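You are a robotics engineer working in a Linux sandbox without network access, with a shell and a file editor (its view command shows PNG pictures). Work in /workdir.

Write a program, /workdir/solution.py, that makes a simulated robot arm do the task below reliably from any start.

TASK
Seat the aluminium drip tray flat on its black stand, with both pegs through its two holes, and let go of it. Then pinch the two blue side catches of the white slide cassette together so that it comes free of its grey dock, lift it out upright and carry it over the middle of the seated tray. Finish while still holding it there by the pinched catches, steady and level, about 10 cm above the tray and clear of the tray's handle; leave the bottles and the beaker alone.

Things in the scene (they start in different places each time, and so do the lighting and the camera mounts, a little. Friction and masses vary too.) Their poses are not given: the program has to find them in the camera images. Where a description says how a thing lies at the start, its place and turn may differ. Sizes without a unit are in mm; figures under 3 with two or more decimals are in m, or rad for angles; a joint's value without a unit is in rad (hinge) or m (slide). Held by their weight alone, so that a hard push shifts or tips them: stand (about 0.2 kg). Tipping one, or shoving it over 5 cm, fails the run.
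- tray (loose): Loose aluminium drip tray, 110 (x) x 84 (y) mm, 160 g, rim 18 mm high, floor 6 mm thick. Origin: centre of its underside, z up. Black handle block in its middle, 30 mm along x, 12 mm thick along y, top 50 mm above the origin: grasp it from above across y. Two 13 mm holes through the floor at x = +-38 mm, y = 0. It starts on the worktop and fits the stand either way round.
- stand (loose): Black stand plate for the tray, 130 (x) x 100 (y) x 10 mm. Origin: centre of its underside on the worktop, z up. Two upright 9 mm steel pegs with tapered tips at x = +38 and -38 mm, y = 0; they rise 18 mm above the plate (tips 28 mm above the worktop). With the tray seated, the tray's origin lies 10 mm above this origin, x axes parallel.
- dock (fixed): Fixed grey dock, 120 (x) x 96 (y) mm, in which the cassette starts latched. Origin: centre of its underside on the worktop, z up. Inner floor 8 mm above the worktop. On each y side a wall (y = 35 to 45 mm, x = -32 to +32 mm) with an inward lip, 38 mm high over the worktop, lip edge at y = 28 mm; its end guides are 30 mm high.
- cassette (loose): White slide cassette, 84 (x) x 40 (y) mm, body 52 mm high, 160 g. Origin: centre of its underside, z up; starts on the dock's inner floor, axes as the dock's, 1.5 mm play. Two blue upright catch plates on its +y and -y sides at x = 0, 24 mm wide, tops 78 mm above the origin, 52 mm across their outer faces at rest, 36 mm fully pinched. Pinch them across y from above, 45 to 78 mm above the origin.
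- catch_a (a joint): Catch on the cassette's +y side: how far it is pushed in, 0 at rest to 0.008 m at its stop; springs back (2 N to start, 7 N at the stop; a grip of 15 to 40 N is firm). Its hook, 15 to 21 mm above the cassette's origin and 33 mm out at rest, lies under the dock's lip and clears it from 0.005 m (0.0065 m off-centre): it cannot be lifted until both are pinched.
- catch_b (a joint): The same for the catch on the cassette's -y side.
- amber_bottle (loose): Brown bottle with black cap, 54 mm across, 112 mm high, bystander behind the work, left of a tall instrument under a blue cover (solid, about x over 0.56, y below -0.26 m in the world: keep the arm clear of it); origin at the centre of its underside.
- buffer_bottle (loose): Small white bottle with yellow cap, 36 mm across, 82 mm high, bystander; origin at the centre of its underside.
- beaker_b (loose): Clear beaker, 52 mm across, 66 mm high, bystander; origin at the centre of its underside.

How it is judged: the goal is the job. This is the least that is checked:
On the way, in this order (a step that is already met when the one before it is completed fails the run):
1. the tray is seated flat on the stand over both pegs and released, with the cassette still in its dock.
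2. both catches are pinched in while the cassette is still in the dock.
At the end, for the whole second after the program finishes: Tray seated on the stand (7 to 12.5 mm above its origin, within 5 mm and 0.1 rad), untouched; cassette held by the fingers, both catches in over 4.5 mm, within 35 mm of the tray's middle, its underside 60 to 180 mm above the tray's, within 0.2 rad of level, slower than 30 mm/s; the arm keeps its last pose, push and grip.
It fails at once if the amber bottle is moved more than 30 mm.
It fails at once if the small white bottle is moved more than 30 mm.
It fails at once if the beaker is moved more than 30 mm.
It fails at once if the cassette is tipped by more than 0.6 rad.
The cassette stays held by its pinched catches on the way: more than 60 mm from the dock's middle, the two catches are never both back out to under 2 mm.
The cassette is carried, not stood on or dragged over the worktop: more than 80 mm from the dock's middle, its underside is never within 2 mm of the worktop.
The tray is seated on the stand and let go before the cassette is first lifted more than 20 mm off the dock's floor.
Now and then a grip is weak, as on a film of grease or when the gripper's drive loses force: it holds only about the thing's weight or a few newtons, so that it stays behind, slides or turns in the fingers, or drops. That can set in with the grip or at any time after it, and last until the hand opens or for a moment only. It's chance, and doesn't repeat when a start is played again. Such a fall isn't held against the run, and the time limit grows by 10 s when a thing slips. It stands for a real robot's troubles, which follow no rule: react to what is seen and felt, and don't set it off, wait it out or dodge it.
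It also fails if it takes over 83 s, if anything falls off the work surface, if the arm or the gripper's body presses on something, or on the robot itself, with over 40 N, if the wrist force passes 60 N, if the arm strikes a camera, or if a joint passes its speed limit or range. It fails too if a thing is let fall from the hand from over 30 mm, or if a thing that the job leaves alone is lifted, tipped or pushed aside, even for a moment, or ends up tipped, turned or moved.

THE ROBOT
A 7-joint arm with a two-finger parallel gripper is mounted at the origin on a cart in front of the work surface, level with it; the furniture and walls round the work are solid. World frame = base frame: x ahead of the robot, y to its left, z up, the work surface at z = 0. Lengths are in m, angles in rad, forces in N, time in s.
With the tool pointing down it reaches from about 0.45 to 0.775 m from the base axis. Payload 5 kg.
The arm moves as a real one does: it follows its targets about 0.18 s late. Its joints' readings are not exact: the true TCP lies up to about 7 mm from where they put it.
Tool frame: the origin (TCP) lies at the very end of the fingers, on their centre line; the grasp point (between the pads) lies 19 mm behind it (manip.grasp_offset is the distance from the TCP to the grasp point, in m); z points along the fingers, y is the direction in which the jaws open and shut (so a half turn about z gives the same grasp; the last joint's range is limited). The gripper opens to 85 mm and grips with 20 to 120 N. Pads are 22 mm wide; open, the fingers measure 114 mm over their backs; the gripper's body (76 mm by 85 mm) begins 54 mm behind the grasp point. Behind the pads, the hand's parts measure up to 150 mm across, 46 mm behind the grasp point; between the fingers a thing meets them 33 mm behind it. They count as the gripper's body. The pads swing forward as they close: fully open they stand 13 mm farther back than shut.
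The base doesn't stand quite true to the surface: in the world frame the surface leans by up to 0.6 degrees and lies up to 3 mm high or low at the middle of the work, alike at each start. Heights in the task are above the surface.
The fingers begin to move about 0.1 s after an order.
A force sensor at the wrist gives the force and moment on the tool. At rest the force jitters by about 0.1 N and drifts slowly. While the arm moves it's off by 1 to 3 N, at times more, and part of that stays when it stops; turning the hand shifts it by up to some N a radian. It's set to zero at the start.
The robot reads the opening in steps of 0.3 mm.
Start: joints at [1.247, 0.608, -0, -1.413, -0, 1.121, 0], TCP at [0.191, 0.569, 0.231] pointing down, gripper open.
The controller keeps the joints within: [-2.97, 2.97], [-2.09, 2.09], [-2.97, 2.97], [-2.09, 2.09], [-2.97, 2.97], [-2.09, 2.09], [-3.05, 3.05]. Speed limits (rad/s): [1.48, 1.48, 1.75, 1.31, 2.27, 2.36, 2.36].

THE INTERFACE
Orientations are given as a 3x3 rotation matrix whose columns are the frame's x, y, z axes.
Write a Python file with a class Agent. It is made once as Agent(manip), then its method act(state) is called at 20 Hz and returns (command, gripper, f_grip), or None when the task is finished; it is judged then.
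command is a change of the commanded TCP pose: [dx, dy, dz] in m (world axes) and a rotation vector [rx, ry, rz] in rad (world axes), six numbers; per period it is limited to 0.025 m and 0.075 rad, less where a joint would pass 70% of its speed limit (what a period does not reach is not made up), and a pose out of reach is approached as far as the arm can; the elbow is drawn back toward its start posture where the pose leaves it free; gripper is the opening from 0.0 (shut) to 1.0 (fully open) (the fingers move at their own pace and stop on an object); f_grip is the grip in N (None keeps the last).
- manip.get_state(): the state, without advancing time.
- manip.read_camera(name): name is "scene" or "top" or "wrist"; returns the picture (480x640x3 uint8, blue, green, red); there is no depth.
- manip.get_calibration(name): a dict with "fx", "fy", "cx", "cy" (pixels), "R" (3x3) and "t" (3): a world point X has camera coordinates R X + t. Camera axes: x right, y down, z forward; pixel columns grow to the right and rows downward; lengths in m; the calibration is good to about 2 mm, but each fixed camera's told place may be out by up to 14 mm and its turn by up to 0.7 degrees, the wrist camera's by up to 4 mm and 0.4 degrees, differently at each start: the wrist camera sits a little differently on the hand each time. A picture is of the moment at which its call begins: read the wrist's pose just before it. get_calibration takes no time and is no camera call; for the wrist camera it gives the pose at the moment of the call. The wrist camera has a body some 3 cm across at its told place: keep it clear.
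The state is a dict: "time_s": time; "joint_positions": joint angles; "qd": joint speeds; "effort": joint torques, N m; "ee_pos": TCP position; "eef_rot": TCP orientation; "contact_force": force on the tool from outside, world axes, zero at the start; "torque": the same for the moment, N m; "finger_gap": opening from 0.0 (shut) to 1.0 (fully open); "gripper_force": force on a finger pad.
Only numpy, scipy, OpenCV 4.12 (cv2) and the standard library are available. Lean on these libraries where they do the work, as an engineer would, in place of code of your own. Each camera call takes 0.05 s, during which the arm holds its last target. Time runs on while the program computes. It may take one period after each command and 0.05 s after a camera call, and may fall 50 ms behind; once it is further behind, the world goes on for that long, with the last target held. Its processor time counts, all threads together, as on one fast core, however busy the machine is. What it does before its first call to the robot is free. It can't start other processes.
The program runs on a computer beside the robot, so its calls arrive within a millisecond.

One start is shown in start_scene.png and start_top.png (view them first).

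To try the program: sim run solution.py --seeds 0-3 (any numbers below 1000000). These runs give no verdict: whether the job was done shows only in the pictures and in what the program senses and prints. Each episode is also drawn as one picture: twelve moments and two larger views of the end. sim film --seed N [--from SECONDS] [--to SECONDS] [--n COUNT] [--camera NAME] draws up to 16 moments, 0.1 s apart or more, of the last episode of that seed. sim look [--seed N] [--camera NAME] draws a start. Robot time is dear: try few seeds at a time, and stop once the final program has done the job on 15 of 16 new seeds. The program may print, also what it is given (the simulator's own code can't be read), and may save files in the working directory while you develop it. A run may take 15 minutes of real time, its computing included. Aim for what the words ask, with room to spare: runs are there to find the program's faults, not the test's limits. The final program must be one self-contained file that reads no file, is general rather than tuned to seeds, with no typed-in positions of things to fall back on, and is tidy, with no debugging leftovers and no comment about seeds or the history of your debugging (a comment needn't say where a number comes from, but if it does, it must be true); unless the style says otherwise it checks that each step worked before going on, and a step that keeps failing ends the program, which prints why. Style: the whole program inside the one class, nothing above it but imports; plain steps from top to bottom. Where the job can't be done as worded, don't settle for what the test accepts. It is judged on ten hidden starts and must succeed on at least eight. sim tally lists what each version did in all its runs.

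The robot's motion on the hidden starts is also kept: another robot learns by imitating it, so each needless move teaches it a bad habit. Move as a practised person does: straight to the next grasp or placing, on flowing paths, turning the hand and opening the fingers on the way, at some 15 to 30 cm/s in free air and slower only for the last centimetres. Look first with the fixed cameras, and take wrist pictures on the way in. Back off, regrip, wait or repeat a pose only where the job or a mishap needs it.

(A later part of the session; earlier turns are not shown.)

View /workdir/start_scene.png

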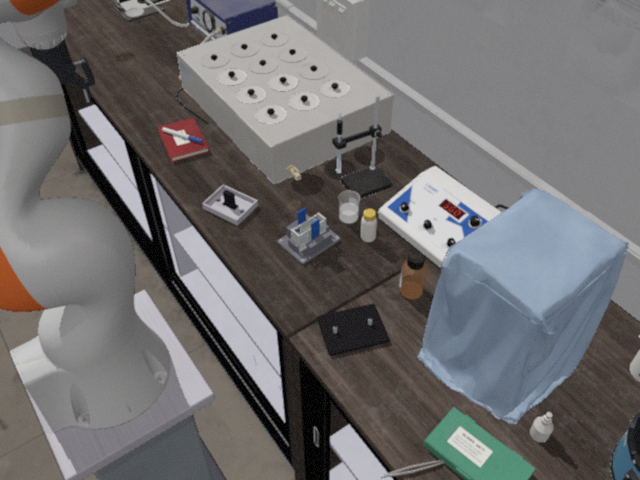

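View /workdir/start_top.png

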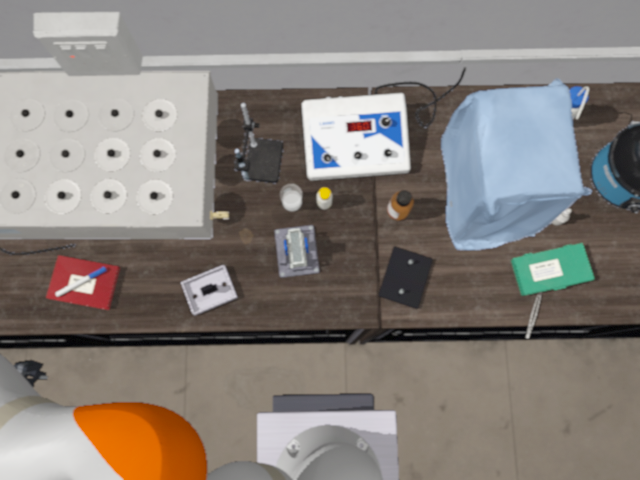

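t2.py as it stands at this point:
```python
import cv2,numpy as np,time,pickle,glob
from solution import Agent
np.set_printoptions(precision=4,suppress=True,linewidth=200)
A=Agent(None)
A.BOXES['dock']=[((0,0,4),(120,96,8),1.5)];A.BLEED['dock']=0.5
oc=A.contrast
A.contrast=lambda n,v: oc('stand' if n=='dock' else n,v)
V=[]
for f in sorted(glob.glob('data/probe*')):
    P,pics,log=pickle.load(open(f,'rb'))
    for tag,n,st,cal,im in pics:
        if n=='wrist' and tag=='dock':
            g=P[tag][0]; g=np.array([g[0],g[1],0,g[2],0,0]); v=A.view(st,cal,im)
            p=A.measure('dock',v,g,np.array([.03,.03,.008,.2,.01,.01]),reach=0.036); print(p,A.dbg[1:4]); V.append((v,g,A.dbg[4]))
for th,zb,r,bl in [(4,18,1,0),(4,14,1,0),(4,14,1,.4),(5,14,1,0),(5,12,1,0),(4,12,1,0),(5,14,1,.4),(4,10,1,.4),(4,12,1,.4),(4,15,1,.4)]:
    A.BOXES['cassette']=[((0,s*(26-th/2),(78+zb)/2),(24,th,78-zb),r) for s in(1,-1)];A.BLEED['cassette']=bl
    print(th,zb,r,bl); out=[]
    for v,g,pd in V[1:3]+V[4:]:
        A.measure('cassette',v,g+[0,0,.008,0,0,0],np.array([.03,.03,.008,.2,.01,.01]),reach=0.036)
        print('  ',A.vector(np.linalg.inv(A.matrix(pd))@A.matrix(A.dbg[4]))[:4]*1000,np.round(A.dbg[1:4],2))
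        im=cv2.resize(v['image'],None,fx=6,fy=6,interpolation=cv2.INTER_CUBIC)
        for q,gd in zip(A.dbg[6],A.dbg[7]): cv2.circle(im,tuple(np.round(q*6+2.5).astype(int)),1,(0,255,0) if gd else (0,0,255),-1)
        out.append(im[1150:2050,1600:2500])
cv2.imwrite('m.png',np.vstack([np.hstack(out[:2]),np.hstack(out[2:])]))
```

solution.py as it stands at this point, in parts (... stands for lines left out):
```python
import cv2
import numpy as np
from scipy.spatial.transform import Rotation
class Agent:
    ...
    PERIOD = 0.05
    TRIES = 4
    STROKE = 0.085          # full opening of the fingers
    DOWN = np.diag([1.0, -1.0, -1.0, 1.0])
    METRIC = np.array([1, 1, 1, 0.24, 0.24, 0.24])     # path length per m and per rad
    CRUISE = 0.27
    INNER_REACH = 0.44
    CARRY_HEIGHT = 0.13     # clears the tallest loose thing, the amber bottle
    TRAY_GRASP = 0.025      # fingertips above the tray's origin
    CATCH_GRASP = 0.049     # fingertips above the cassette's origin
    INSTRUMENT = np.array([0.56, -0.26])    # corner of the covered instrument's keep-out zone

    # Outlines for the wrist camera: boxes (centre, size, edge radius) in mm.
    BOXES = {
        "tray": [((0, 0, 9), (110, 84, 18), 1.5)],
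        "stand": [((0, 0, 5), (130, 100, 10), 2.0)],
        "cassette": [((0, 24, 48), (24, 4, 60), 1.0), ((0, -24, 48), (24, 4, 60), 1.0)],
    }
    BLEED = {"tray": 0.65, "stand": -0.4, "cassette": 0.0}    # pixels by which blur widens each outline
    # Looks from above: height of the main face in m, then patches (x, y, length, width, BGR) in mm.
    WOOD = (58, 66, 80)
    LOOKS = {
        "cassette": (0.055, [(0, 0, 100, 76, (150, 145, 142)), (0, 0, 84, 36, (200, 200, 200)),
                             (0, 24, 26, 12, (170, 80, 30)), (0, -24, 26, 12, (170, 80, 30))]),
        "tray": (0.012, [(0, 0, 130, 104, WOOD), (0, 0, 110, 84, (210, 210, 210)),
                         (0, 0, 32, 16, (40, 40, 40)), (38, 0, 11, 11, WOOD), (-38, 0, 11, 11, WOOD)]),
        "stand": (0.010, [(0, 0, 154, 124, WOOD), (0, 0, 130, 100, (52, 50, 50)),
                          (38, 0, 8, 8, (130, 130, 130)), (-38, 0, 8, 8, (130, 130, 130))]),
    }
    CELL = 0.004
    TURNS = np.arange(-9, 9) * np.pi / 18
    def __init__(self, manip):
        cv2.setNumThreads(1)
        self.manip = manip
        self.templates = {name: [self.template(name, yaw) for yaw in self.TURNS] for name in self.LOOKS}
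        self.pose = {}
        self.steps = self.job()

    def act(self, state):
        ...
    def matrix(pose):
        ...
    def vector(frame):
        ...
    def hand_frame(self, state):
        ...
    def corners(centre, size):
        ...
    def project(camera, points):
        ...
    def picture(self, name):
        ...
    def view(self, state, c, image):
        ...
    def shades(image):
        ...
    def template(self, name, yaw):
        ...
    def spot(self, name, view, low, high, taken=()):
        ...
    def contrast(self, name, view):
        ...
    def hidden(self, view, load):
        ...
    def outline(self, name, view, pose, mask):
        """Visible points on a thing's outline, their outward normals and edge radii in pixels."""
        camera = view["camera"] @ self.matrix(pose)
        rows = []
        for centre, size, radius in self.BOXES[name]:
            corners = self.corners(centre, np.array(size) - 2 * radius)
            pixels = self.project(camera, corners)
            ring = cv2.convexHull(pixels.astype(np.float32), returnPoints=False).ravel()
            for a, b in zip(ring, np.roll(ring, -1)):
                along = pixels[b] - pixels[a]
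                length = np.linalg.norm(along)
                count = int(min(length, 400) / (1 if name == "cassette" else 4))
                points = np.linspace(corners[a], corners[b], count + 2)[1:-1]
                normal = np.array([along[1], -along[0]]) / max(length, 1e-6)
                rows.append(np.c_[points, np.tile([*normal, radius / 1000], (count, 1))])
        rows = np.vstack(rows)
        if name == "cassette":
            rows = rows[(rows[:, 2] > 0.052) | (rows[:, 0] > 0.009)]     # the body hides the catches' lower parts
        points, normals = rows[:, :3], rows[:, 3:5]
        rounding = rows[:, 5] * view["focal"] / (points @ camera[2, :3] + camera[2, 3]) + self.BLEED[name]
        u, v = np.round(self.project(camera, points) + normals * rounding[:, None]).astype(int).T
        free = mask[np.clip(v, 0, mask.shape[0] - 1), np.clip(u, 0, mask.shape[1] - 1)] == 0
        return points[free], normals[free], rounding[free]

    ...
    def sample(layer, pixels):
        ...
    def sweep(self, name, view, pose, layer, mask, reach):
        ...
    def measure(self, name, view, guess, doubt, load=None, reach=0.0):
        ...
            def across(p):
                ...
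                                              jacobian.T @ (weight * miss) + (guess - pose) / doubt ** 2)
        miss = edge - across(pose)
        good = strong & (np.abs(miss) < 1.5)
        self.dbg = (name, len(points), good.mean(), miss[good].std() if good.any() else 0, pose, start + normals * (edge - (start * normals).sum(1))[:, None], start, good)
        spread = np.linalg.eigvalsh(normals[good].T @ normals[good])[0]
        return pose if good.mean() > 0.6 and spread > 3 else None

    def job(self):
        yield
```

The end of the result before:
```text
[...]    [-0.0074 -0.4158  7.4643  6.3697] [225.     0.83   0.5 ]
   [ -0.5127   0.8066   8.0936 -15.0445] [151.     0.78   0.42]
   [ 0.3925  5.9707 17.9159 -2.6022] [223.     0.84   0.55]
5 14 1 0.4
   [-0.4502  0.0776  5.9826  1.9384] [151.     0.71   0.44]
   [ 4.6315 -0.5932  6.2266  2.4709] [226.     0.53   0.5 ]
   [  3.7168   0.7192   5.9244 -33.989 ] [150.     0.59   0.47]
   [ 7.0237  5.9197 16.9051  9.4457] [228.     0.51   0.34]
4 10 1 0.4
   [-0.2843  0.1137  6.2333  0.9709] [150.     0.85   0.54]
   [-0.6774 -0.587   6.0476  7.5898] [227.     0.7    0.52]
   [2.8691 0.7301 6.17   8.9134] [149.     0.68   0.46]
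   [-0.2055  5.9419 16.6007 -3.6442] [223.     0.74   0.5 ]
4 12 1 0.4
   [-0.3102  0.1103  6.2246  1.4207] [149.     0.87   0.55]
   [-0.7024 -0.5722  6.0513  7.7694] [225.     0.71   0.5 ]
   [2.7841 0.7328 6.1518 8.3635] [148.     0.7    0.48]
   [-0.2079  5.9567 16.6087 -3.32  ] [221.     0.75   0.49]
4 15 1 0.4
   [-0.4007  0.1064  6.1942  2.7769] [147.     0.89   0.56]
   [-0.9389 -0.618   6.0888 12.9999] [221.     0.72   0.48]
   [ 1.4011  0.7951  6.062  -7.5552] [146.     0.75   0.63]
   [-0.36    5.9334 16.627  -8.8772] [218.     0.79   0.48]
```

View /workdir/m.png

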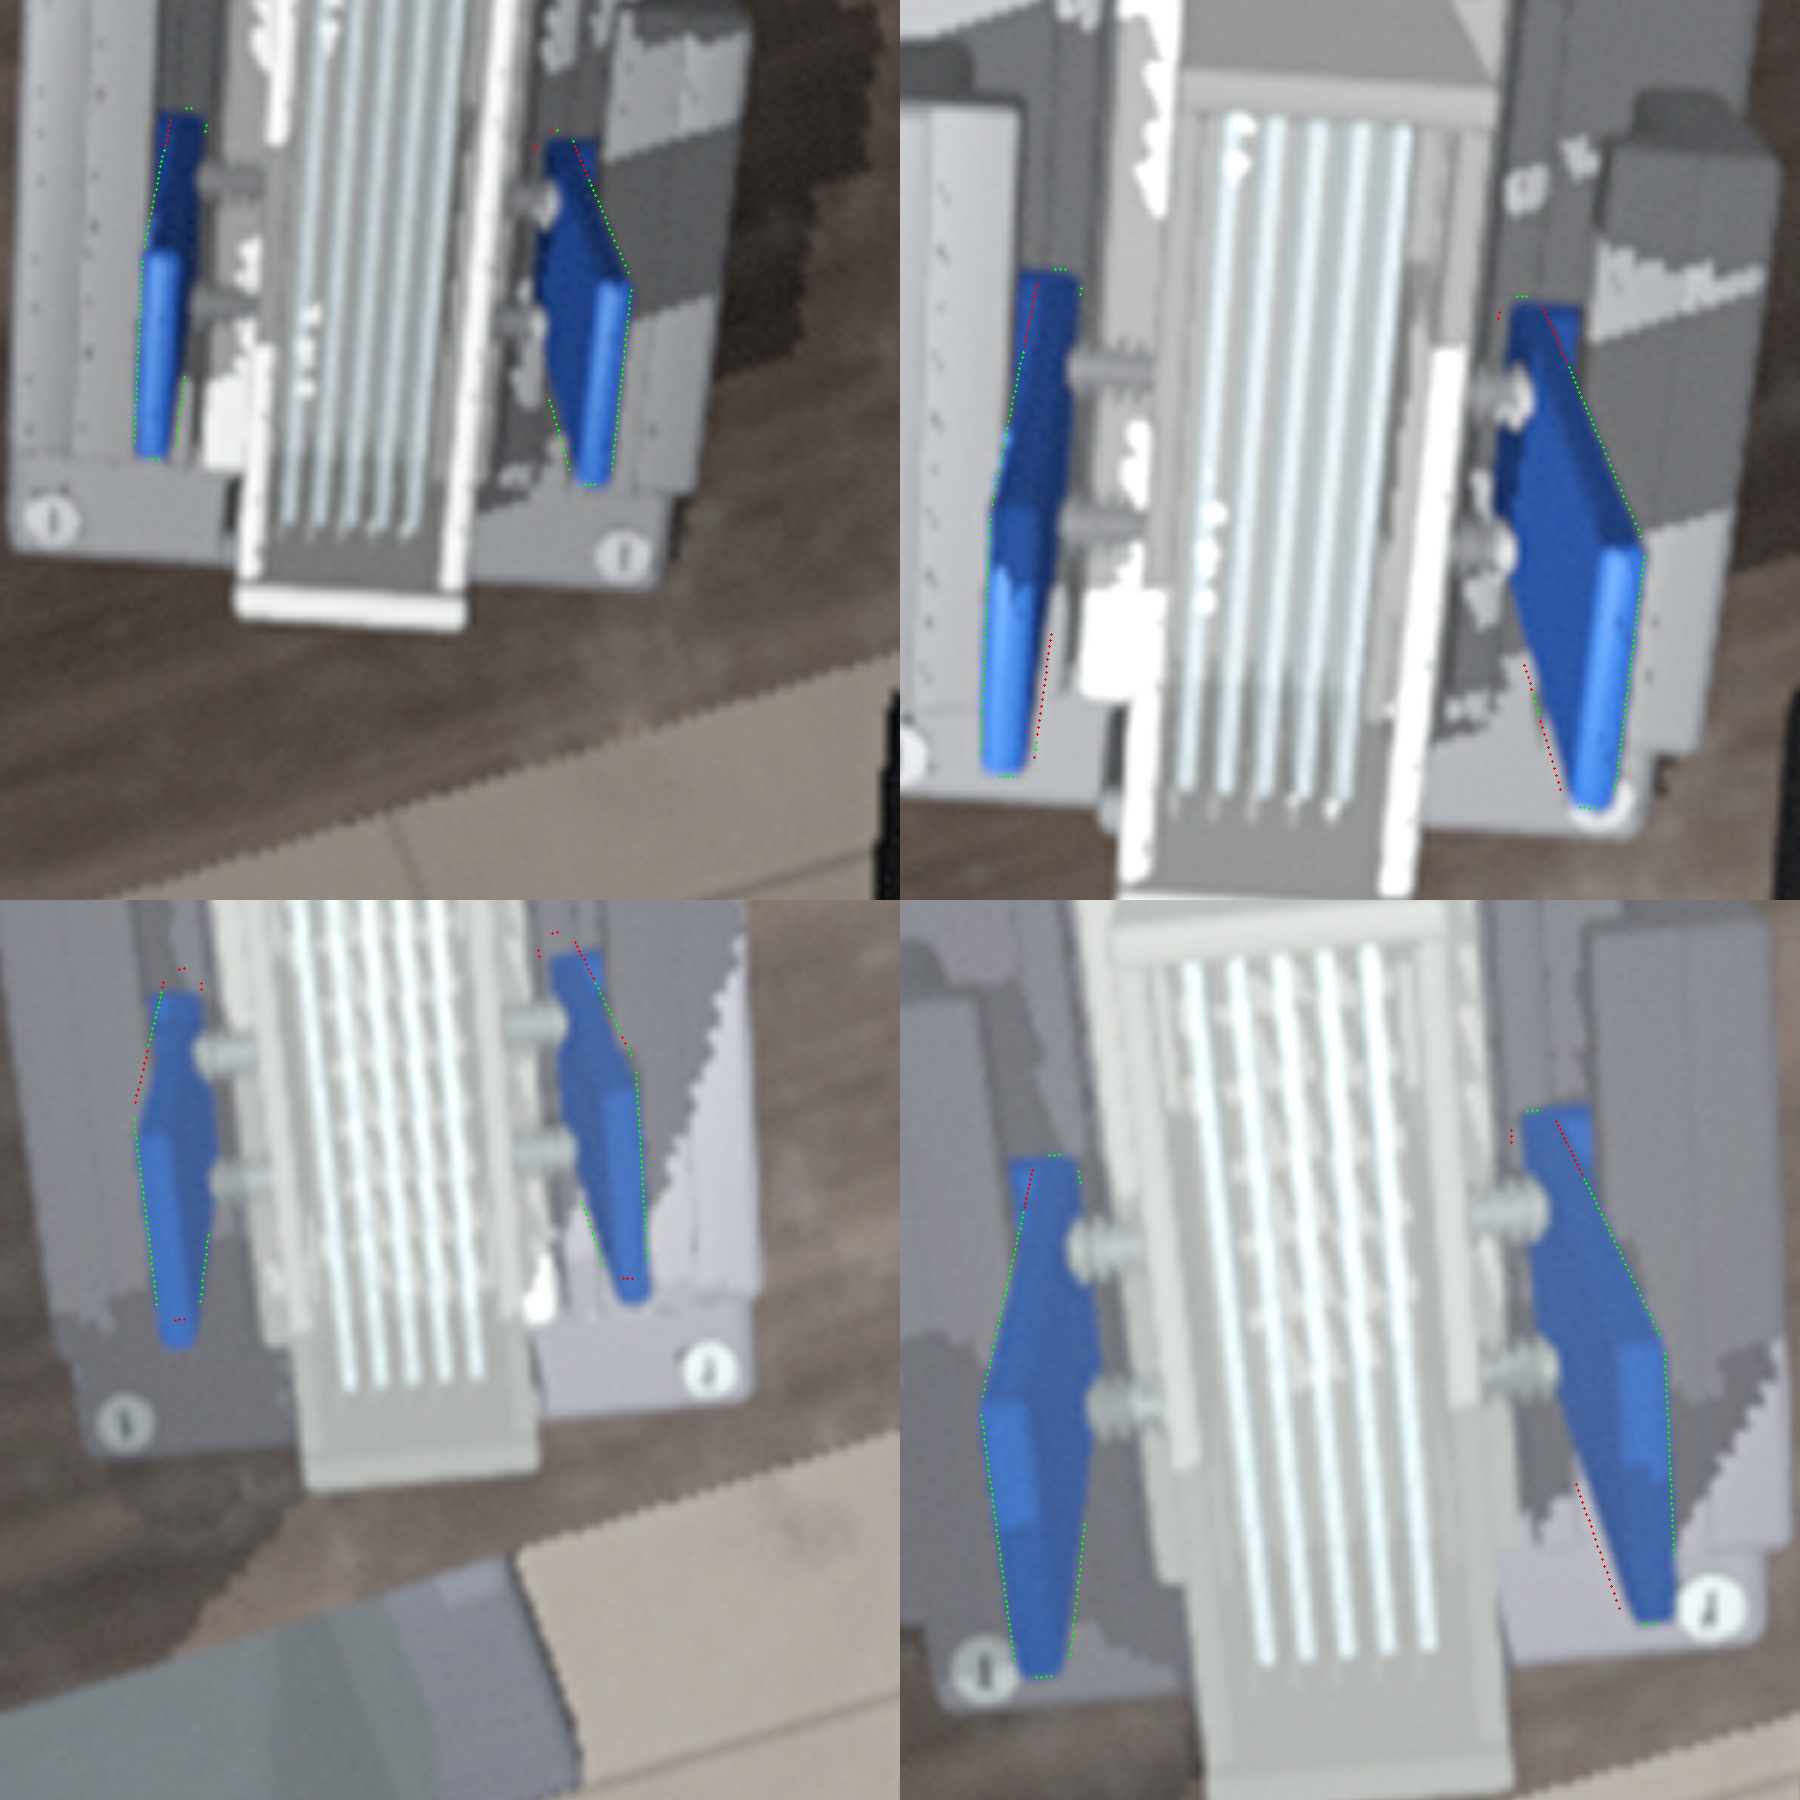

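```bash
cd /workdir; python3 - <<'E'
s=open('solution.py').read()
s=s.replace('[((0, 24, 48), (24, 4, 60), 1.0), ((0, -24, 48), (24, 4, 60), 1.0)]','[((0, 24.5, 46.5), (24, 3, 63), 1.0), ((0, -24.5, 46.5), (24, 3, 63), 1.0)]')
s=s.replace('"cassette": 0.0}','"cassette": 0.2}')
s=s.replace('count = int(min(length, 400) / (1 if name == "cassette" else 4))','count = 12 if name == "cassette" else int(min(length, 400) / 4)')
s=s.replace('''        self.pose = {}
''','''        self.pose = {}          # latest estimate of each thing
        self.sighted = set()    # things measured by the wrist camera since they last moved
        self.load = None        # frame of the held tray in the hand
        self.off_centre = 0.0   # where the wrist camera sees the middle of the jaws, along the hand's y
        self.opening, self.grip = self.STROKE, 25.0
        self.last_look = 0.0
''')
s=s.replace('''    def job(self):
        yield
''','''    # ------------------------------------------------------------------ motion

    def command(self, pose):
        """One period's command, which takes the target to the given hand pose."""
        turn = self.matrix(pose)[:3, :3] @ self.matrix(self.target)[:3, :3].T
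        change = np.r_[pose[:3] - self.target[:3], Rotation.from_matrix(turn).as_rotvec()]
        self.target = pose.copy()
        return change, self.opening / self.STROKE, self.grip

    def gap(self):
        return self.state["finger_gap"] * self.STROKE

    def route(self, goal, height):
        """Dense path up to a height, across and down to the goal, with rounded corners."""
        rise, fall = self.target.copy(), goal.copy()
        rise[2], fall[2] = max(rise[2], height), max(fall[2], height)
        if np.linalg.norm((fall - rise) * self.METRIC) < 0.02:
            rise[2] = fall[2] = max(self.target[2], goal[2])
        stops, path = [self.target, rise, fall, goal], [self.target]
        share = np.linspace(0, 1, 24)[:, None]
        for before, corner, after in zip(stops, stops[1:], stops[2:]):
            ends = []
            for other in (before, after):
                length = np.linalg.norm((other - corner) * self.METRIC)
                cut = 0.045 if np.allclose(other[:2], corner[:2]) else 0.08
                ends.append(corner + (other - corner) * min(cut / max(length, 1e-6), 0.5))
            path.extend(path[-1] + share * (ends[0] - path[-1]))
            path.extend((1 - share) ** 2 * ends[0] + 2 * share * (1 - share) * corner + share ** 2 * ends[1])
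        path = np.array(path + [goal])
        inner = min(self.INNER_REACH, np.hypot(*self.target[:2]), np.hypot(*goal[:2]))
        path[:, :2] *= np.maximum(inner / np.hypot(path[:, :1], path[:, 1:2]), 1)
        return path

    def glide(self, aim, height, watch=lambda left: False, limit=lambda left: 1.0):
        """Follows the route to aim(), whose changes are blended in on the way.

        watch and limit get the path length left: watch may end the move, limit caps the speed.
        """
        planned = aim()
        path = self.route(planned, height)
        marks = np.r_[0, np.cumsum(np.linalg.norm(np.diff(path, axis=0) * self.METRIC, axis=1))]
        left, speed, shift = marks[-1], 0.0, np.zeros(6)
        while not watch(left):
            owed = aim() - planned - shift
            size = np.linalg.norm(owed * self.METRIC)
            if left == 0 and size < 2e-4:
                return
            shift += owed * min(0.5, 0.004 / max(size, 1e-6))
            speed = min(speed + 0.8 * self.PERIOD, self.CRUISE, np.sqrt(0.8 * left) + 0.005, limit(left))
            left = max(left - speed * self.PERIOD, 0)
            yield self.command(np.array([np.interp(marks[-1] - left, marks, axis) for axis in path.T]) + shift)

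    def halt(self):
        """Takes the target back to where the lagging hand is."""
        here = self.vector(self.hand_frame(self.state))
        here[3] = self.nearest_yaw(here[3], self.target[3])
        while (size := np.linalg.norm((here - self.target) * self.METRIC)) > 1e-6:
            yield self.command(self.target + (here - self.target) * min(1, 0.012 / size))

    def move_fingers(self, opening):
        """Opens or shuts the fingers and waits until they have come to rest."""
        self.opening, gaps = opening, []
        while len(gaps) < 40 and (len(gaps) < 5 or np.ptp(gaps[-2:]) > 0.0005):
            yield self.command(self.target)
            gaps.append(self.gap())

    @staticmethod
    def nearest_yaw(yaw, reference):
        return yaw + np.pi * np.round((reference - yaw) / np.pi)

    def crowded(self, place, yaw):
        """Whether a hand at this place and yaw would bring its camera near the covered instrument."""
        camera = place[:2] + 0.075 * np.array([np.cos(yaw), np.sin(yaw)])
        return camera[0] > self.INSTRUMENT[0] - 0.02 and camera[1] < self.INSTRUMENT[1] + 0.02

    def face(self, name, *neighbours):
        """Of a thing's two equal headings, takes the one that the wrist can reach with least turning."""
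        pose = self.pose[name]
        bearing = np.arctan2(pose[1], pose[0])
        options = [yaw for yaw in pose[3] + np.pi * np.arange(-2, 3) if abs(yaw - bearing) < 2.75]
        yaw = min(options, key=lambda yaw: 10 * self.crowded(pose, yaw) + sum(abs(yaw - n) for n in neighbours))
        pose[4:] *= np.cos(yaw - pose[3])
        pose[3] = yaw

    def hand_pose(self, name, frame):
        """The hand's pose when it has the given frame in a thing's own axes."""
        pose = self.vector(self.matrix(self.pose[name]) @ frame)
        pose[3] = self.nearest_yaw(pose[3], self.pose[name][3])
        return pose

    def shifted(self, x, y, z):
        return self.matrix([x, y, z, 0, 0, 0])

    # ------------------------------------------------------------------ looking

    def look_due(self, name, within):
        near = np.linalg.norm(self.state["ee_pos"][:2] - self.pose[name][:2]) < within
        facing = abs(self.target[3] - self.pose[name][3]) < 0.7
        return near and facing and self.state["time_s"] > self.last_look + 0.35

    def look(self):
        self.last_look = self.state["time_s"]
        return self.picture("wrist")

    def sight(self, name, view):
        """Updates a resting thing's pose from a wrist picture."""
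        first = name not in self.sighted
        doubt = np.array([0.03, 0.03, 0.008, 0.2, 0.003, 0.003] if first else [0.004, 0.004, 0.004, 0.03, 0.003, 0.003])
        pose = self.measure(name, view, self.pose[name], doubt, self.load, reach=0.036 * first)
        if pose is not None:
            self.pose[name] = pose
            self.sighted.add(name)

    def sight_load(self, view):
        """Updates how the tray hangs in the fingers; False if it does not show there."""
        doubt = np.array([0.005, 0.004, 0.008, 0.03, 0.1, 0.004])
        pose = self.measure("tray", view, self.vector(view["hand"] @ self.load), doubt)
        if pose is not None:
            self.load = np.linalg.inv(view["hand"]) @ self.matrix(pose)
            self.pose["tray"] = pose
        return pose is not None

    def seated(self):
        """Whether the tray was last seen flat on the stand, down over the pegs."""
        x, y, z, yaw, pitch, roll = self.vector(np.linalg.inv(self.matrix(self.pose["stand"])) @ self.matrix(self.pose["tray"]))
        print('seat', np.round([x, y, z, yaw, pitch, roll], 4))
        return np.hypot(x, y) < 0.008 and abs(z - 0.010) < 0.004 and abs(np.sin(yaw)) < 0.1 and np.hypot(pitch, roll) < 0.06

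    # ------------------------------------------------------------------ steps

    def job(self):
        self.target = self.vector(self.hand_frame(self.state))
        try:
            self.survey()
            yield from self.pick_tray()
            yield from self.seat_tray()
            yield from self.release_tray()
            yield from self.pinch_cassette()
            yield from self.present_cassette()
        except RuntimeError as trouble:
            print("Stopped:", trouble)

    def survey(self):
        view = self.picture("top")
        for name in self.LOOKS:
            pose, score = self.spot(name, view, (0.34, -0.42), (0.68, 0.5), self.pose.values())
            if score < 0.6:
                raise RuntimeError(f"the {name} is not in sight")
            self.pose[name] = pose
        self.pose["cassette"][2] = 0.008

    def reach_for(self, name, grasp, opening):
        """Moves the open fingers round a thing, measuring it on the way in."""
        start, deadline = self.target[2], None

        def watch(left):
            nonlocal deadline
            if self.state["ee_pos"][2] > min(start + 0.04, 0.1):
                self.opening = opening
            if (left > 0.025 or name not in self.sighted) and self.look_due(name, 0.12):
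                self.sight(name, self.look())
                deadline = deadline or self.last_look + 2.5
                if name not in self.sighted and self.last_look > deadline:
                    raise RuntimeError(f"the {name} is not where it was expected")

        def limit(left):
            return 0.04 + 3 * left if name in self.sighted else max(3 * (left - 0.08), 0)

        self.opening = opening if start > 0.1 else self.opening
        yield from self.glide(lambda: self.hand_pose(name, self.shifted(0, -self.off_centre, grasp)), 0.15, watch, limit)

    def pick_tray(self):
        self.face("stand", 0)
        self.face("tray", self.target[3], self.pose["stand"][3])
        yield from self.reach_for("tray", self.TRAY_GRASP, 0.034)
        yield from self.move_fingers(0)
        if not 0.009 < self.gap() < 0.015:
            raise RuntimeError("the fingers missed the tray's handle")
        self.load = np.linalg.inv(self.hand_frame(self.state)) @ self.matrix(self.pose["tray"])
        if not self.sight_load(self.look()):
            raise RuntimeError("the tray does not show in the fingers")
        self.off_centre = self.load[1, 3]

    def seat_tray(self):
        press, forces = 0.004, []

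        def watch(left):
            if self.gap() < 0.008:
                raise RuntimeError("the tray slipped out of the fingers")
            if left > 0.028 and self.look_due("stand", 0.17):
                view = self.look()
                self.sight_load(view)
                self.sight("stand", view)
            forces.append(self.state["contact_force"][2])
            return left < 0.06 and forces[-1] > np.median(forces[-12:]) + 4

        def limit(left):
            return min(0.012 + 3 * left, 0.04 + 3 * max(left - 0.025, 0))

        yield from self.glide(lambda: self.hand_pose("stand", self.shifted(0, 0, 0.010 - press) @ np.linalg.inv(self.load)),
                              self.CARRY_HEIGHT + self.TRAY_GRASP, watch, limit)
        yield from self.halt()
        if not (self.sight_load(self.look()) and self.seated()):
            raise RuntimeError("the tray did not go down over the pegs")

    def release_tray(self):
        self.load = None
        yield from self.move_fingers(0.028)
        self.sight("tray", self.look())
        if not self.seated():
            raise RuntimeError("the tray does not lie flat on the stand")

    def pinch_cassette(self):
        self.face("cassette", self.target[3])
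        yield from self.reach_for("cassette", self.CATCH_GRASP, 0.07)
        self.grip = 30.0
        yield from self.move_fingers(0)
        self.look()
        if not 0.033 < self.gap() < 0.039:
            raise RuntimeError("the catches are not pinched")

    def present_cassette(self):
        goal = np.r_[self.pose["tray"][:3] + [0, 0, 0.1 + self.CATCH_GRASP], self.target[3], 0, 0]

        def watch(left):
            if not 0.033 < self.gap() < 0.040:
                raise RuntimeError("the cassette slipped")

        yield from self.glide(lambda: goal, goal[2], watch)
        for _ in range(8):
            yield self.command(self.target)
        self.look()
''')
open('solution.py','w').write(s)
E
cat > mkdev.py <<'E'
# builds dev.py: solution.py plus logging
s=open('solution.py').read()
s+='''

import pickle, time, sys
Base=Agent
class Agent(Base):
    def __init__(s,m):
        s.log=[]; s.pics=[]; s.fits=[]; super().__init__(m); np.set_printoptions(precision=4,suppress=True,linewidth=200)
    def view(s,st,c,im):
        s.pics.append((st,c,im)); return super().view(st,c,im)
    def measure(s,name,view,guess,doubt,load=None,reach=0.0):
        p=super().measure(name,view,guess,doubt,load,reach)
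        s.fits.append((len(s.pics)-1,name,guess.copy(),doubt,load,reach,p))
        if VERB: print('%.2f'%s.state['time_s'],len(s.pics)-1,name,'hand',view['hand'][:3,3].round(3),p if p is None or s.load is None or name!='tray' else ('load',s.vector(np.linalg.inv(view['hand'])@s.matrix(p))))
        return p
    def act(s,st):
        r=super().act(st)
        g=s.steps; names=[]
        while g is not None and hasattr(g,'gi_code'): names.append(g.gi_code.co_name); g=g.gi_yieldfrom
        s.log.append((st,s.target.copy(),s.opening,'/'.join(names[1:])))
        if r is None:
            import zlib
            pickle.dump((s.log,s.pics,s.fits),open('data/run_%d.pkl'%time.time_ns(),'wb'))
        return r
'''
import sys
s+='VERB=%s\n'%(len(sys.argv)>1)
s+=open('inject.py').read() if 'inject' in sys.argv else ''
open('dev.py','w').write(s)
E
cat > show.py <<'E'
import pickle,glob,sys,numpy as np
np.set_printoptions(precision=4,suppress=True,linewidth=200)
log,pics,fits=pickle.load(open(sorted(glob.glob('data/run_*'))[int(sys.argv[1])],'rb'))
a,b=float(sys.argv[2]),float(sys.argv[3]); k=int(sys.argv[4]) if len(sys.argv)>4 else 1
prev=None
for i,(st,t,o,n) in enumerate(log):
    v=0 if prev is None else np.linalg.norm(st['ee_pos']-prev['ee_pos'])/(st['time_s']-prev['time_s']); prev=st
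    if a<=st['time_s']<=b and i%k==0: print('%.2f'%st['time_s'],st['ee_pos'],((t[:3]-st['ee_pos'])*1000).round(1),'v%.2f'%v,'F',st['contact_force'].round(1),'gap %.1f gf %.1f'%(st['finger_gap']*85,st['gripper_force']),n)
E
sed -i 's/for th,zb,r,bl in .*/for th,zb,r,bl in [(3.5,15,1,.2),(3,15,1,0),(3,15,1,.2)]:/' t2.py; python3 t2.py | tail -15
python3 - <<'E'
# height of the water bath's corner from two wrist views
import pickle,glob,numpy as np,cv2
Ps=[]
for f in sorted(glob.glob('/workdir/data/probe*')):
    P,pics,log=pickle.load(open(f,'rb')); c=[p for p in pics if p[1]=='wrist'][4][3]
    Ps.append(np.array([[c['fx'],0,c['cx']],[0,c['fy'],c['cy']],[0,0,1]])@np.c_[c['R'],c['t']])
for P,(top,base) in zip(Ps,[((140,355),(204,268)),((128,275),(197,207))]):
    x=np.linalg.solve(P[:,[0,1,3]],[*base,1]); x=x[:2]/x[2]
    print(x,min((np.linalg.norm((lambda q:q[:2]/q[2])(P@[*x,z,1])-top),z) for z in np.arange(0,.25,.002)))
E
python3 mkdev.py v; sim run dev.py --seeds 2; python3 show.py -1 0 30
```

```text
3.5 15 1 0.2
   [-0.6734  0.0376  6.5693  1.9696] [108.     0.93   0.35]
   [-0.9602 -0.7002  6.1042  9.0801] [108.     0.93   0.36]
   [-1.3232  0.7503  6.88    1.0479] [108.     0.93   0.36]
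   [-0.2994  5.8295 16.5135 -1.681 ] [106.     0.93   0.35]
3 15 1 0
   [-0.5318  0.1118  7.1036 -0.5817] [108.     0.93   0.4 ]
   [-0.8223 -0.6505  6.4577  7.5795] [108.     0.93   0.39]
   [-1.0716  0.7325  7.5077  0.811 ] [108.     0.93   0.32]
   [ 0.0141  5.9272 17.1292 -2.9343] [106.     0.92   0.39]
3 15 1 0.2
   [-0.9407 -0.0043  5.9133  0.5065] [108.     0.93   0.35]
   [-1.1628 -0.763   5.7152  8.4145] [108.     0.93   0.34]
   [-1.4068  0.6492  6.5462  2.4235] [108.     0.94   0.33]
   [-0.3343  5.8541 16.3735 -2.3679] [106.     0.93   0.35]
[0.56180976 0.28038274] (np.float64(2.41132592124589), np.float64(0.134))
[0.56615306 0.27810589] (np.float64(8.596987366083951), np.float64(0.136))
seed 2: ran (6.47 s, 0.22 s of it while the program computed)
  peaks (forces smoothed over 0.04 s; joint_speed as a share of its limit): {'wrist_N': 34.68, 'joint_speed': 0.4}
  printed:
    3.22 1 tray hand [0.44  0.02  0.163] [ 0.461  -0.0831  0.0051 -0.5586 -0.     -0.0001]
    3.62 2 tray hand [ 0.452 -0.054  0.15 ] [ 0.4625 -0.0833  0.0049 -0.5582 -0.     -0.0001]
    4.72 3 tray hand [ 0.463 -0.083  0.03 ] ('load', array([ 0.0002, -0.0007, -0.0269, -0.0015, -0.002 , -0.0001]))
    Stopped: the tray slipped out of the fingers
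seed 2 drawn, picture: /workdir/pics/film_5_2.png
1 run
0.00 [0.1909 0.5688 0.2313] [ 0.7 -1.6 -0.2] v0.00 F [0. 0. 0.] gap 85.0 gf 0.0 pick_tray/reach_for/glide
0.32 [0.1909 0.5688 0.2313] [ 2.  -4.7 -0.6] v0.00 F [-0.   0.1 -0.1] gap 85.0 gf 0.0 pick_tray/reach_for/glide
0.37 [0.191  0.5686 0.2313] [ 3.9 -9.2 -1.1] v0.00 F [-0.5  0.4  0. ] gap 85.0 gf 0.0 pick_tray/reach_for/glide
0.42 [0.1913 0.5677 0.2312] [  6.3 -14.6  -1.8] v0.02 F [-0.4  0.9 -0.5] gap 79.6 gf 0.0 pick_tray/reach_for/glide
0.47 [0.1921 0.5659 0.2309] [  8.9 -20.6  -2.5] v0.04 F [ 0.   1.1 -0.4] gap 72.9 gf 0.0 pick_tray/reach_for/glide
0.52 [0.1934 0.5629 0.2305] [ 11.7 -27.   -3.3] v0.07 F [-0.6  0.8 -0.3] gap 65.8 gf 0.0 pick_tray/reach_for/glide
0.57 [0.1953 0.5585 0.23  ] [ 14.3 -33.3  -4.1] v0.10 F [-0.3  1.9  0.2] gap 58.7 gf 0.0 pick_tray/reach_for/glide
0.62 [0.1979 0.5527 0.2293] [ 16.3 -38.1  -4.7] v0.13 F [-1.   1.6 -0.1] gap 51.3 gf 0.0 pick_tray/reach_for/glide
0.67 [0.2011 0.5455 0.2284] [ 17.7 -41.5  -5.1] v0.16 F [-0.3  2.   0. ] gap 43.9 gf 0.0 pick_tray/reach_for/glide
0.72 [0.2048 0.5371 0.2274] [ 18.5 -43.6  -5.4] v0.19 F [0.2 0.9 0.7] gap 36.1 gf 0.0 pick_tray/reach_for/glide
0.77 [0.2089 0.5278 0.2262] [ 19.  -44.9  -5.6] v0.20 F [ 0.  -0.4 -0.5] gap 34.1 gf 0.0 pick_tray/reach_for/glide
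0.82 [0.2133 0.5181 0.225 ] [ 19.2 -45.7  -5.7] v0.22 F [0.1 0.3 1.5] gap 34.1 gf 0.0 pick_tray/reach_for/glide
0.87 [0.2177 0.5079 0.2238] [ 19.3 -46.2  -5.8] v0.22 F [ 0.6 -0.4  0.3] gap 34.1 gf 0.0 pick_tray/reach_for/glide
0.92 [0.2222 0.4976 0.2225] [ 19.4 -46.5  -5.8] v0.23 F [ 0.1 -0.8  0.1] gap 34.1 gf 0.0 pick_tray/reach_for/glide
0.97 [0.2267 0.4872 0.2212] [ 19.4 -46.6  -5.9] v0.23 F [-0.5  0.1  1.6] gap 34.1 gf 0.0 pick_tray/reach_for/glide
1.02 [0.2313 0.4767 0.2199] [ 19.4 -46.7  -5.9] v0.23 F [ 0.2 -0.   0.7] gap 34.1 gf 0.0 pick_tray/reach_for/glide
1.07 [0.2359 0.4661 0.2186] [ 19.4 -46.8  -5.9] v0.23 F [ 0.  -0.7  0.7] gap 34.1 gf 0.0 pick_tray/reach_for/glide
1.12 [0.2404 0.4555 0.2173] [ 19.4 -46.8  -5.9] v0.23 F [0.4 0.  0.5] gap 34.1 gf 0.0 pick_tray/reach_for/glide
1.17 [0.245  0.445  0.2159] [ 19.4 -46.8  -5.9] v0.23 F [-0.5 -0.5  0.2] gap 34.1 gf 0.0 pick_tray/reach_for/glide
1.22 [0.2496 0.4344 0.2146] [ 19.4 -46.8  -5.9] v0.23 F [-0.9 -1.   0.2] gap 34.1 gf 0.0 pick_tray/reach_for/glide
1.27 [0.2541 0.4238 0.2133] [ 19.3 -46.8  -5.9] v0.23 F [-1.4 -0.9  0.2] gap 34.1 gf 0.0 pick_tray/reach_for/glide
1.32 [0.2587 0.4132 0.212 ] [ 19.3 -46.8  -5.9] v0.23 F [-0.6 -1.4 -0.5] gap 34.1 gf 0.0 pick_tray/reach_for/glide
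1.37 [0.2633 0.4026 0.2107] [ 19.3 -46.8  -5.9] v0.23 F [-0.5 -0.7 -1.4] gap 34.1 gf 0.0 pick_tray/reach_for/glide
1.42 [0.2679 0.392  0.2093] [ 19.3 -46.7  -5.9] v0.23 F [ 0.7 -1.  -2.1] gap 34.1 gf 0.0 pick_tray/reach_for/glide
1.47 [0.2724 0.3814 0.208 ] [ 19.9 -46.4  -5.9] v0.23 F [ 0.4  0.2 -1.2] gap 34.1 gf 0.0 pick_tray/reach_for/glide
1.52 [0.277  0.3708 0.2067] [ 20.5 -46.   -5.9] v0.23 F [ 0.8  0.3 -1. ] gap 34.1 gf 0.0 pick_tray/reach_for/glide
1.57 [0.2816 0.3602 0.2054] [ 23.7 -43.6  -6. ] v0.23 F [-0.8  0.5 -0. ] gap 34.1 gf 0.0 pick_tray/reach_for/glide
1.62 [0.2865 0.3498 0.204 ] [ 27.  -41.1  -6. ] v0.23 F [ 0.2 -0.4 -0.6] gap 34.1 gf 0.0 pick_tray/reach_for/glide
1.67 [0.2917 0.3397 0.2027] [ 29.5 -39.3  -6. ] v0.23 F [-1.6 -0.3 -0.6] gap 34.1 gf 0.0 pick_tray/reach_for/glide
1.72 [0.2978 0.3304 0.2013] [ 31.2 -38.4  -6. ] v0.23 F [-0.5 -1.2 -1.1] gap 34.1 gf 0.0 pick_tray/reach_for/glide
1.77 [0.3045 0.3215 0.1999] [ 32.  -38.3  -5.9] v0.22 F [ 0.1 -1.1 -0.4] gap 34.1 gf 0.0 pick_tray/reach_for/glide
1.82 [0.3117 0.3129 0.1986] [ 32.2 -38.6  -5.9] v0.23 F [ 0.3  0.6 -0.7] gap 34.1 gf 0.0 pick_tray/reach_for/glide
1.87 [0.3191 0.3043 0.1972] [ 31.9 -39.2  -5.8] v0.23 F [ 0.  -0.4  0.1] gap 34.1 gf 0.0 pick_tray/reach_for/glide
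1.92 [0.3266 0.2957 0.1959] [ 31.3 -40.   -5.8] v0.23 F [-1.1 -0.6  1.1] gap 34.1 gf 0.0 pick_tray/reach_for/glide
1.97 [0.3339 0.2869 0.1946] [ 30.7 -40.8  -5.7] v0.23 F [0.  0.7 0.1] gap 34.1 gf 0.0 pick_tray/reach_for/glide
2.02 [0.3412 0.278  0.1932] [ 29.8 -41.7  -5.6] v0.23 F [-1.2  1.  -0.2] gap 34.1 gf 0.0 pick_tray/reach_for/glide
2.07 [0.3483 0.2688 0.1919] [ 29.  -42.4  -5.6] v0.23 F [ 0.7 -0.4 -0.8] gap 34.1 gf 0.0 pick_tray/reach_for/glide
2.12 [0.3553 0.2595 0.1907] [ 27.8 -43.4  -5.5] v0.23 F [ 0.1  0.6 -0.7] gap 34.1 gf 0.0 pick_tray/reach_for/glide
2.17 [0.362  0.25   0.1894] [ 26.8 -44.1  -5.5] v0.23 F [-0.4  0.7  0.1] gap 34.1 gf 0.0 pick_tray/reach_for/glide
2.22 [0.3685 0.2403 0.1881] [ 25.6 -45.   -5.5] v0.24 F [ 0.1  0.7 -0.8] gap 34.1 gf 0.0 pick_tray/reach_for/glide
2.27 [0.3748 0.2304 0.1869] [ 24.4 -45.7  -5.4] v0.24 F [ 0.9 -0.3 -0.3] gap 34.1 gf 0.0 pick_tray/reach_for/glide
2.32 [0.3808 0.2203 0.1856] [ 23.3 -46.4  -5.4] v0.24 F [ 0.4  0.2 -0.4] gap 34.1 gf 0.0 pick_tray/reach_for/glide
2.37 [0.3865 0.21   0.1844] [ 22.  -47.   -5.4] v0.24 F [-0.6  0.6  0.3] gap 34.1 gf 0.0 pick_tray/reach_for/glide
2.42 [0.392  0.1996 0.1831] [ 20.9 -47.5  -5.4] v0.24 F [-1.1  0.7  0.2] gap 34.1 gf 0.0 pick_tray/reach_for/glide
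2.47 [0.3972 0.189  0.1819] [ 19.4 -48.1  -5.4] v0.24 F [-0.3 -0.4 -0.3] gap 34.1 gf 0.0 pick_tray/reach_for/glide
2.52 [0.4021 0.1783 0.1806] [ 18.3 -48.6  -5.4] v0.24 F [ 0.1 -0.4  0.6] gap 34.1 gf 0.0 pick_tray/reach_for/glide
2.57 [0.4068 0.1674 0.1794] [ 16.8 -49.1  -5.4] v0.24 F [-0.  -0.2  0.8] gap 34.1 gf 0.0 pick_tray/reach_for/glide
2.62 [0.4111 0.1565 0.1782] [ 15.5 -49.5  -5.4] v0.24 F [-0.1  0.5  0.2] gap 34.1 gf 0.0 pick_tray/reach_for/glide
2.67 [0.4151 0.1454 0.1769] [ 14.2 -49.8  -5.5] v0.24 F [-0.9  0.2 -0.6] gap 34.1 gf 0.0 pick_tray/reach_for/glide
2.72 [0.4189 0.1342 0.1757] [ 12.8 -50.1  -5.5] v0.24 F [-0.4  0.7 -1.2] gap 34.1 gf 0.0 pick_tray/reach_for/glide
2.77 [0.4223 0.123  0.1745] [ 11.6 -50.3  -5.5] v0.24 F [-0.1  1.2 -1.3] gap 34.1 gf 0.0 pick_tray/reach_for/glide
2.82 [0.4255 0.1117 0.1732] [ 10.1 -50.4  -5.6] v0.24 F [-1.2 -0.6 -1.1] gap 34.1 gf 0.0 pick_tray/reach_for/glide
2.87 [0.4283 0.1003 0.172 ] [  8.9 -50.6  -5.6] v0.24 F [-0.6  0.3  0.2] gap 34.1 gf 0.0 pick_tray/reach_for/glide
2.92 [0.4308 0.0889 0.1707] [  7.3 -50.6  -5.7] v0.24 F [-0.6  0.6  0. ] gap 34.1 gf 0.0 pick_tray/reach_for/glide
2.97 [0.433  0.0774 0.1694] [  6.1 -50.6  -5.7] v0.23 F [ 0.2 -0.6  0.8] gap 34.1 gf 0.0 pick_tray/reach_for/glide
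3.02 [0.4349 0.066  0.1681] [  4.6 -50.5  -5.8] v0.23 F [ 0.2 -0.4 -0. ] gap 34.1 gf 0.0 pick_tray/reach_for/glide
3.07 [0.4365 0.0545 0.1668] [  3.4 -50.4  -5.9] v0.23 F [-0.5  0.1 -0. ] gap 34.1 gf 0.0 pick_tray/reach_for/glide
3.12 [0.4378 0.043  0.1655] [  4.1 -50.1  -5.9] v0.23 F [ 0.3  0.2 -0. ] gap 34.1 gf 0.0 pick_tray/reach_for/glide
3.17 [0.4388 0.0316 0.1642] [  5.5 -49.7  -6. ] v0.23 F [ 0.3 -0.3  0.3] gap 34.1 gf 0.0 pick_tray/reach_for/glide
3.22 [0.4397 0.0202 0.1628] [  5.5 -48.8  -4.8] v0.23 F [-0.6 -1.4 -0.4] gap 34.1 gf 0.0 pick_tray/reach_for/glide
3.32 [ 0.4423 -0.0008  0.1603] [  4.6 -38.1  -3.1] v0.21 F [ 0.5 -2.4 -0.3] gap 34.1 gf 0.0 pick_tray/reach_for/glide
3.37 [ 0.4433 -0.0089  0.1595] [  5.5 -40.   -4.3] v0.17 F [-0.7 -0.5  0.2] gap 34.1 gf 0.0 pick_tray/reach_for/glide
3.42 [ 0.4443 -0.0173  0.1588] [  7.5 -41.5  -7.7] v0.17 F [-0.6  0.5  0.6] gap 34.1 gf 0.0 pick_tray/reach_for/glide
3.47 [ 0.4456 -0.0263  0.1579] [  9.5 -41.8 -13. ] v0.18 F [-1.6  0.5  0.8] gap 34.1 gf 0.0 pick_tray/reach_for/glide
3.52 [ 0.4474 -0.0356  0.1564] [ 10.9 -40.3 -20.3] v0.19 F [0.1 1.1 1.7] gap 34.1 gf 0.0 pick_tray/reach_for/glide
3.57 [ 0.4496 -0.0451  0.1538] [ 10.8 -36.1 -29.3] v0.20 F [-0.6  0.4  1.6] gap 34.1 gf 0.0 pick_tray/reach_for/glide
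3.62 [ 0.4523 -0.0542  0.1497] [  9.6 -28.9 -38.5] v0.21 F [-1.2 -1.5  1.9] gap 34.1 gf 0.0 pick_tray/reach_for/glide
3.72 [ 0.457  -0.0695  0.1372] [  5.2 -13.7 -39. ] v0.20 F [-0.  -2.4  0.6] gap 34.1 gf 0.0 pick_tray/reach_for/glide
3.77 [ 0.4587 -0.0744  0.1305] [  3.6  -8.9 -44.3] v0.17 F [-0.9 -0.6  1.6] gap 34.1 gf 0.0 pick_tray/reach_for/glide
3.82 [ 0.4602 -0.0777  0.1222] [  2.2  -5.5 -46.4] v0.18 F [-0.1 -0.8  2.1] gap 34.1 gf 0.0 pick_tray/reach_for/glide
3.87 [ 0.4613 -0.0799  0.1123] [  1.2  -3.3 -45.4] v0.20 F [-0.2 -0.9  1.5] gap 34.1 gf 0.0 pick_tray/reach_for/glide
3.92 [ 0.462  -0.0812  0.1017] [  0.5  -2.  -42.4] v0.21 F [0.  0.1 0.4] gap 34.1 gf 0.0 pick_tray/reach_for/glide
3.97 [ 0.4623 -0.0821  0.0912] [  0.1  -1.2 -38.3] v0.21 F [ 0.2  0.1 -0.6] gap 34.1 gf 0.0 pick_tray/reach_for/glide
4.02 [ 0.4625 -0.0826  0.0814] [ -0.   -0.7 -33.9] v0.20 F [ 0.2  0.1 -1.4] gap 34.1 gf 0.0 pick_tray/reach_for/glide
4.07 [ 0.4626 -0.0829  0.0725] [ -0.1  -0.4 -29.6] v0.18 F [ 0.8 -0.6 -1.6] gap 34.1 gf 0.0 pick_tray/reach_for/glide
4.12 [ 0.4626 -0.0831  0.0646] [ -0.1  -0.2 -25.7] v0.16 F [-0.7 -0.7 -0.2] gap 34.1 gf 0.0 pick_tray/reach_for/glide
4.17 [ 0.4626 -0.0832  0.0576] [ -0.1  -0.1 -22.1] v0.14 F [-1.8  0.3 -0.6] gap 34.1 gf 0.0 pick_tray/reach_for/glide
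4.22 [ 0.4626 -0.0832  0.0516] [ -0.1  -0.  -18.9] v0.12 F [-0.2  0.1 -0.6] gap 34.1 gf 0.0 pick_tray/reach_for/glide
4.27 [ 0.4626 -0.0833  0.0465] [ -0.1   0.  -16.2] v0.10 F [ 0.3  0.1 -0.6] gap 34.1 gf 0.0 pick_tray/reach_for/glide
4.32 [ 0.4625 -0.0833  0.042 ] [ -0.    0.1 -12.1] v0.09 F [-0.2 -0.  -0.4] gap 34.1 gf 0.0 pick_tray/reach_for/glide
4.37 [ 0.4625 -0.0833  0.0383] [-0.   0.1 -8.4] v0.07 F [-0.9 -0.  -0.6] gap 34.1 gf 0.0 pick_tray/move_fingers
4.42 [ 0.4625 -0.0833  0.0353] [ 0.   0.  -5.4] v0.06 F [-0.8 -0.4 -0.8] gap 34.1 gf 0.0 pick_tray/move_fingers
4.47 [ 0.4624 -0.0833  0.0332] [ 0.1  0.  -3.3] v0.04 F [-0.6  0.3 -0.5] gap 34.1 gf 0.0 pick_tray/move_fingers
4.52 [ 0.4624 -0.0833  0.0319] [ 0.1  0.  -1.9] v0.03 F [-0.6 -0.1 -0.1] gap 28.0 gf 0.0 pick_tray/move_fingers
4.57 [ 0.4624 -0.0833  0.0311] [ 0.1  0.  -1.1] v0.02 F [-0.1  0.  -0.3] gap 20.9 gf 0.0 pick_tray/move_fingers
4.62 [ 0.4625 -0.0833  0.0306] [ 0.   0.  -0.7] v0.01 F [-0.2 -0.3  0.2] gap 13.2 gf 0.0 pick_tray/move_fingers
4.67 [ 0.4625 -0.0833  0.0305] [-0.   0.  -0.6] v0.00 F [-5.5  0.8 24.9] gap 11.5 gf 27.9 pick_tray/move_fingers
4.72 [ 0.4625 -0.0833  0.0305] [-0.   0.   1.4] v0.00 F [-7.   0.7 31.4] gap 11.5 gf 28.8 seat_tray/glide
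4.82 [ 0.4626 -0.0833  0.0304] [-0.1  0.1  5.5] v0.00 F [ 0.9 -0.3  1.2] gap 11.5 gf 25.2 seat_tray/glide
4.87 [ 0.4625 -0.0833  0.0304] [-0.   0.  11.5] v0.00 F [-0.3 -0.3 -1.7] gap 11.5 gf 24.8 seat_tray/glide
4.92 [ 0.4624 -0.0832  0.0314] [ 0.1 -0.  18.6] v0.02 F [-0.3 -0.4 -2.1] gap 11.8 gf 7.5 seat_tray/glide
4.97 [ 0.4624 -0.0833  0.0336] [ 0.1  0.  26.3] v0.05 F [-0.8 -0.4 -1.9] gap 11.8 gf 6.2 seat_tray/glide
5.02 [ 0.4624 -0.0832  0.0375] [ 0.1 -0.1 34.4] v0.08 F [-0.6  0.  -2.6] gap 11.8 gf 5.4 seat_tray/glide
5.07 [ 0.4624 -0.0832  0.0431] [ 0.1 -0.1 42.3] v0.11 F [-0.4 -0.  -2.5] gap 11.8 gf 4.5 seat_tray/glide
5.12 [ 0.4625 -0.0832  0.0505] [-0.  -0.1 48.4] v0.15 F [-0.4 -0.9 -2.5] gap 11.8 gf 3.0 seat_tray/glide
5.17 [ 0.4626 -0.0831  0.0598] [-0.1 -0.1 39.2] v0.19 F [-0.9 -0.6 -1.9] gap 7.4 gf 0.0
```

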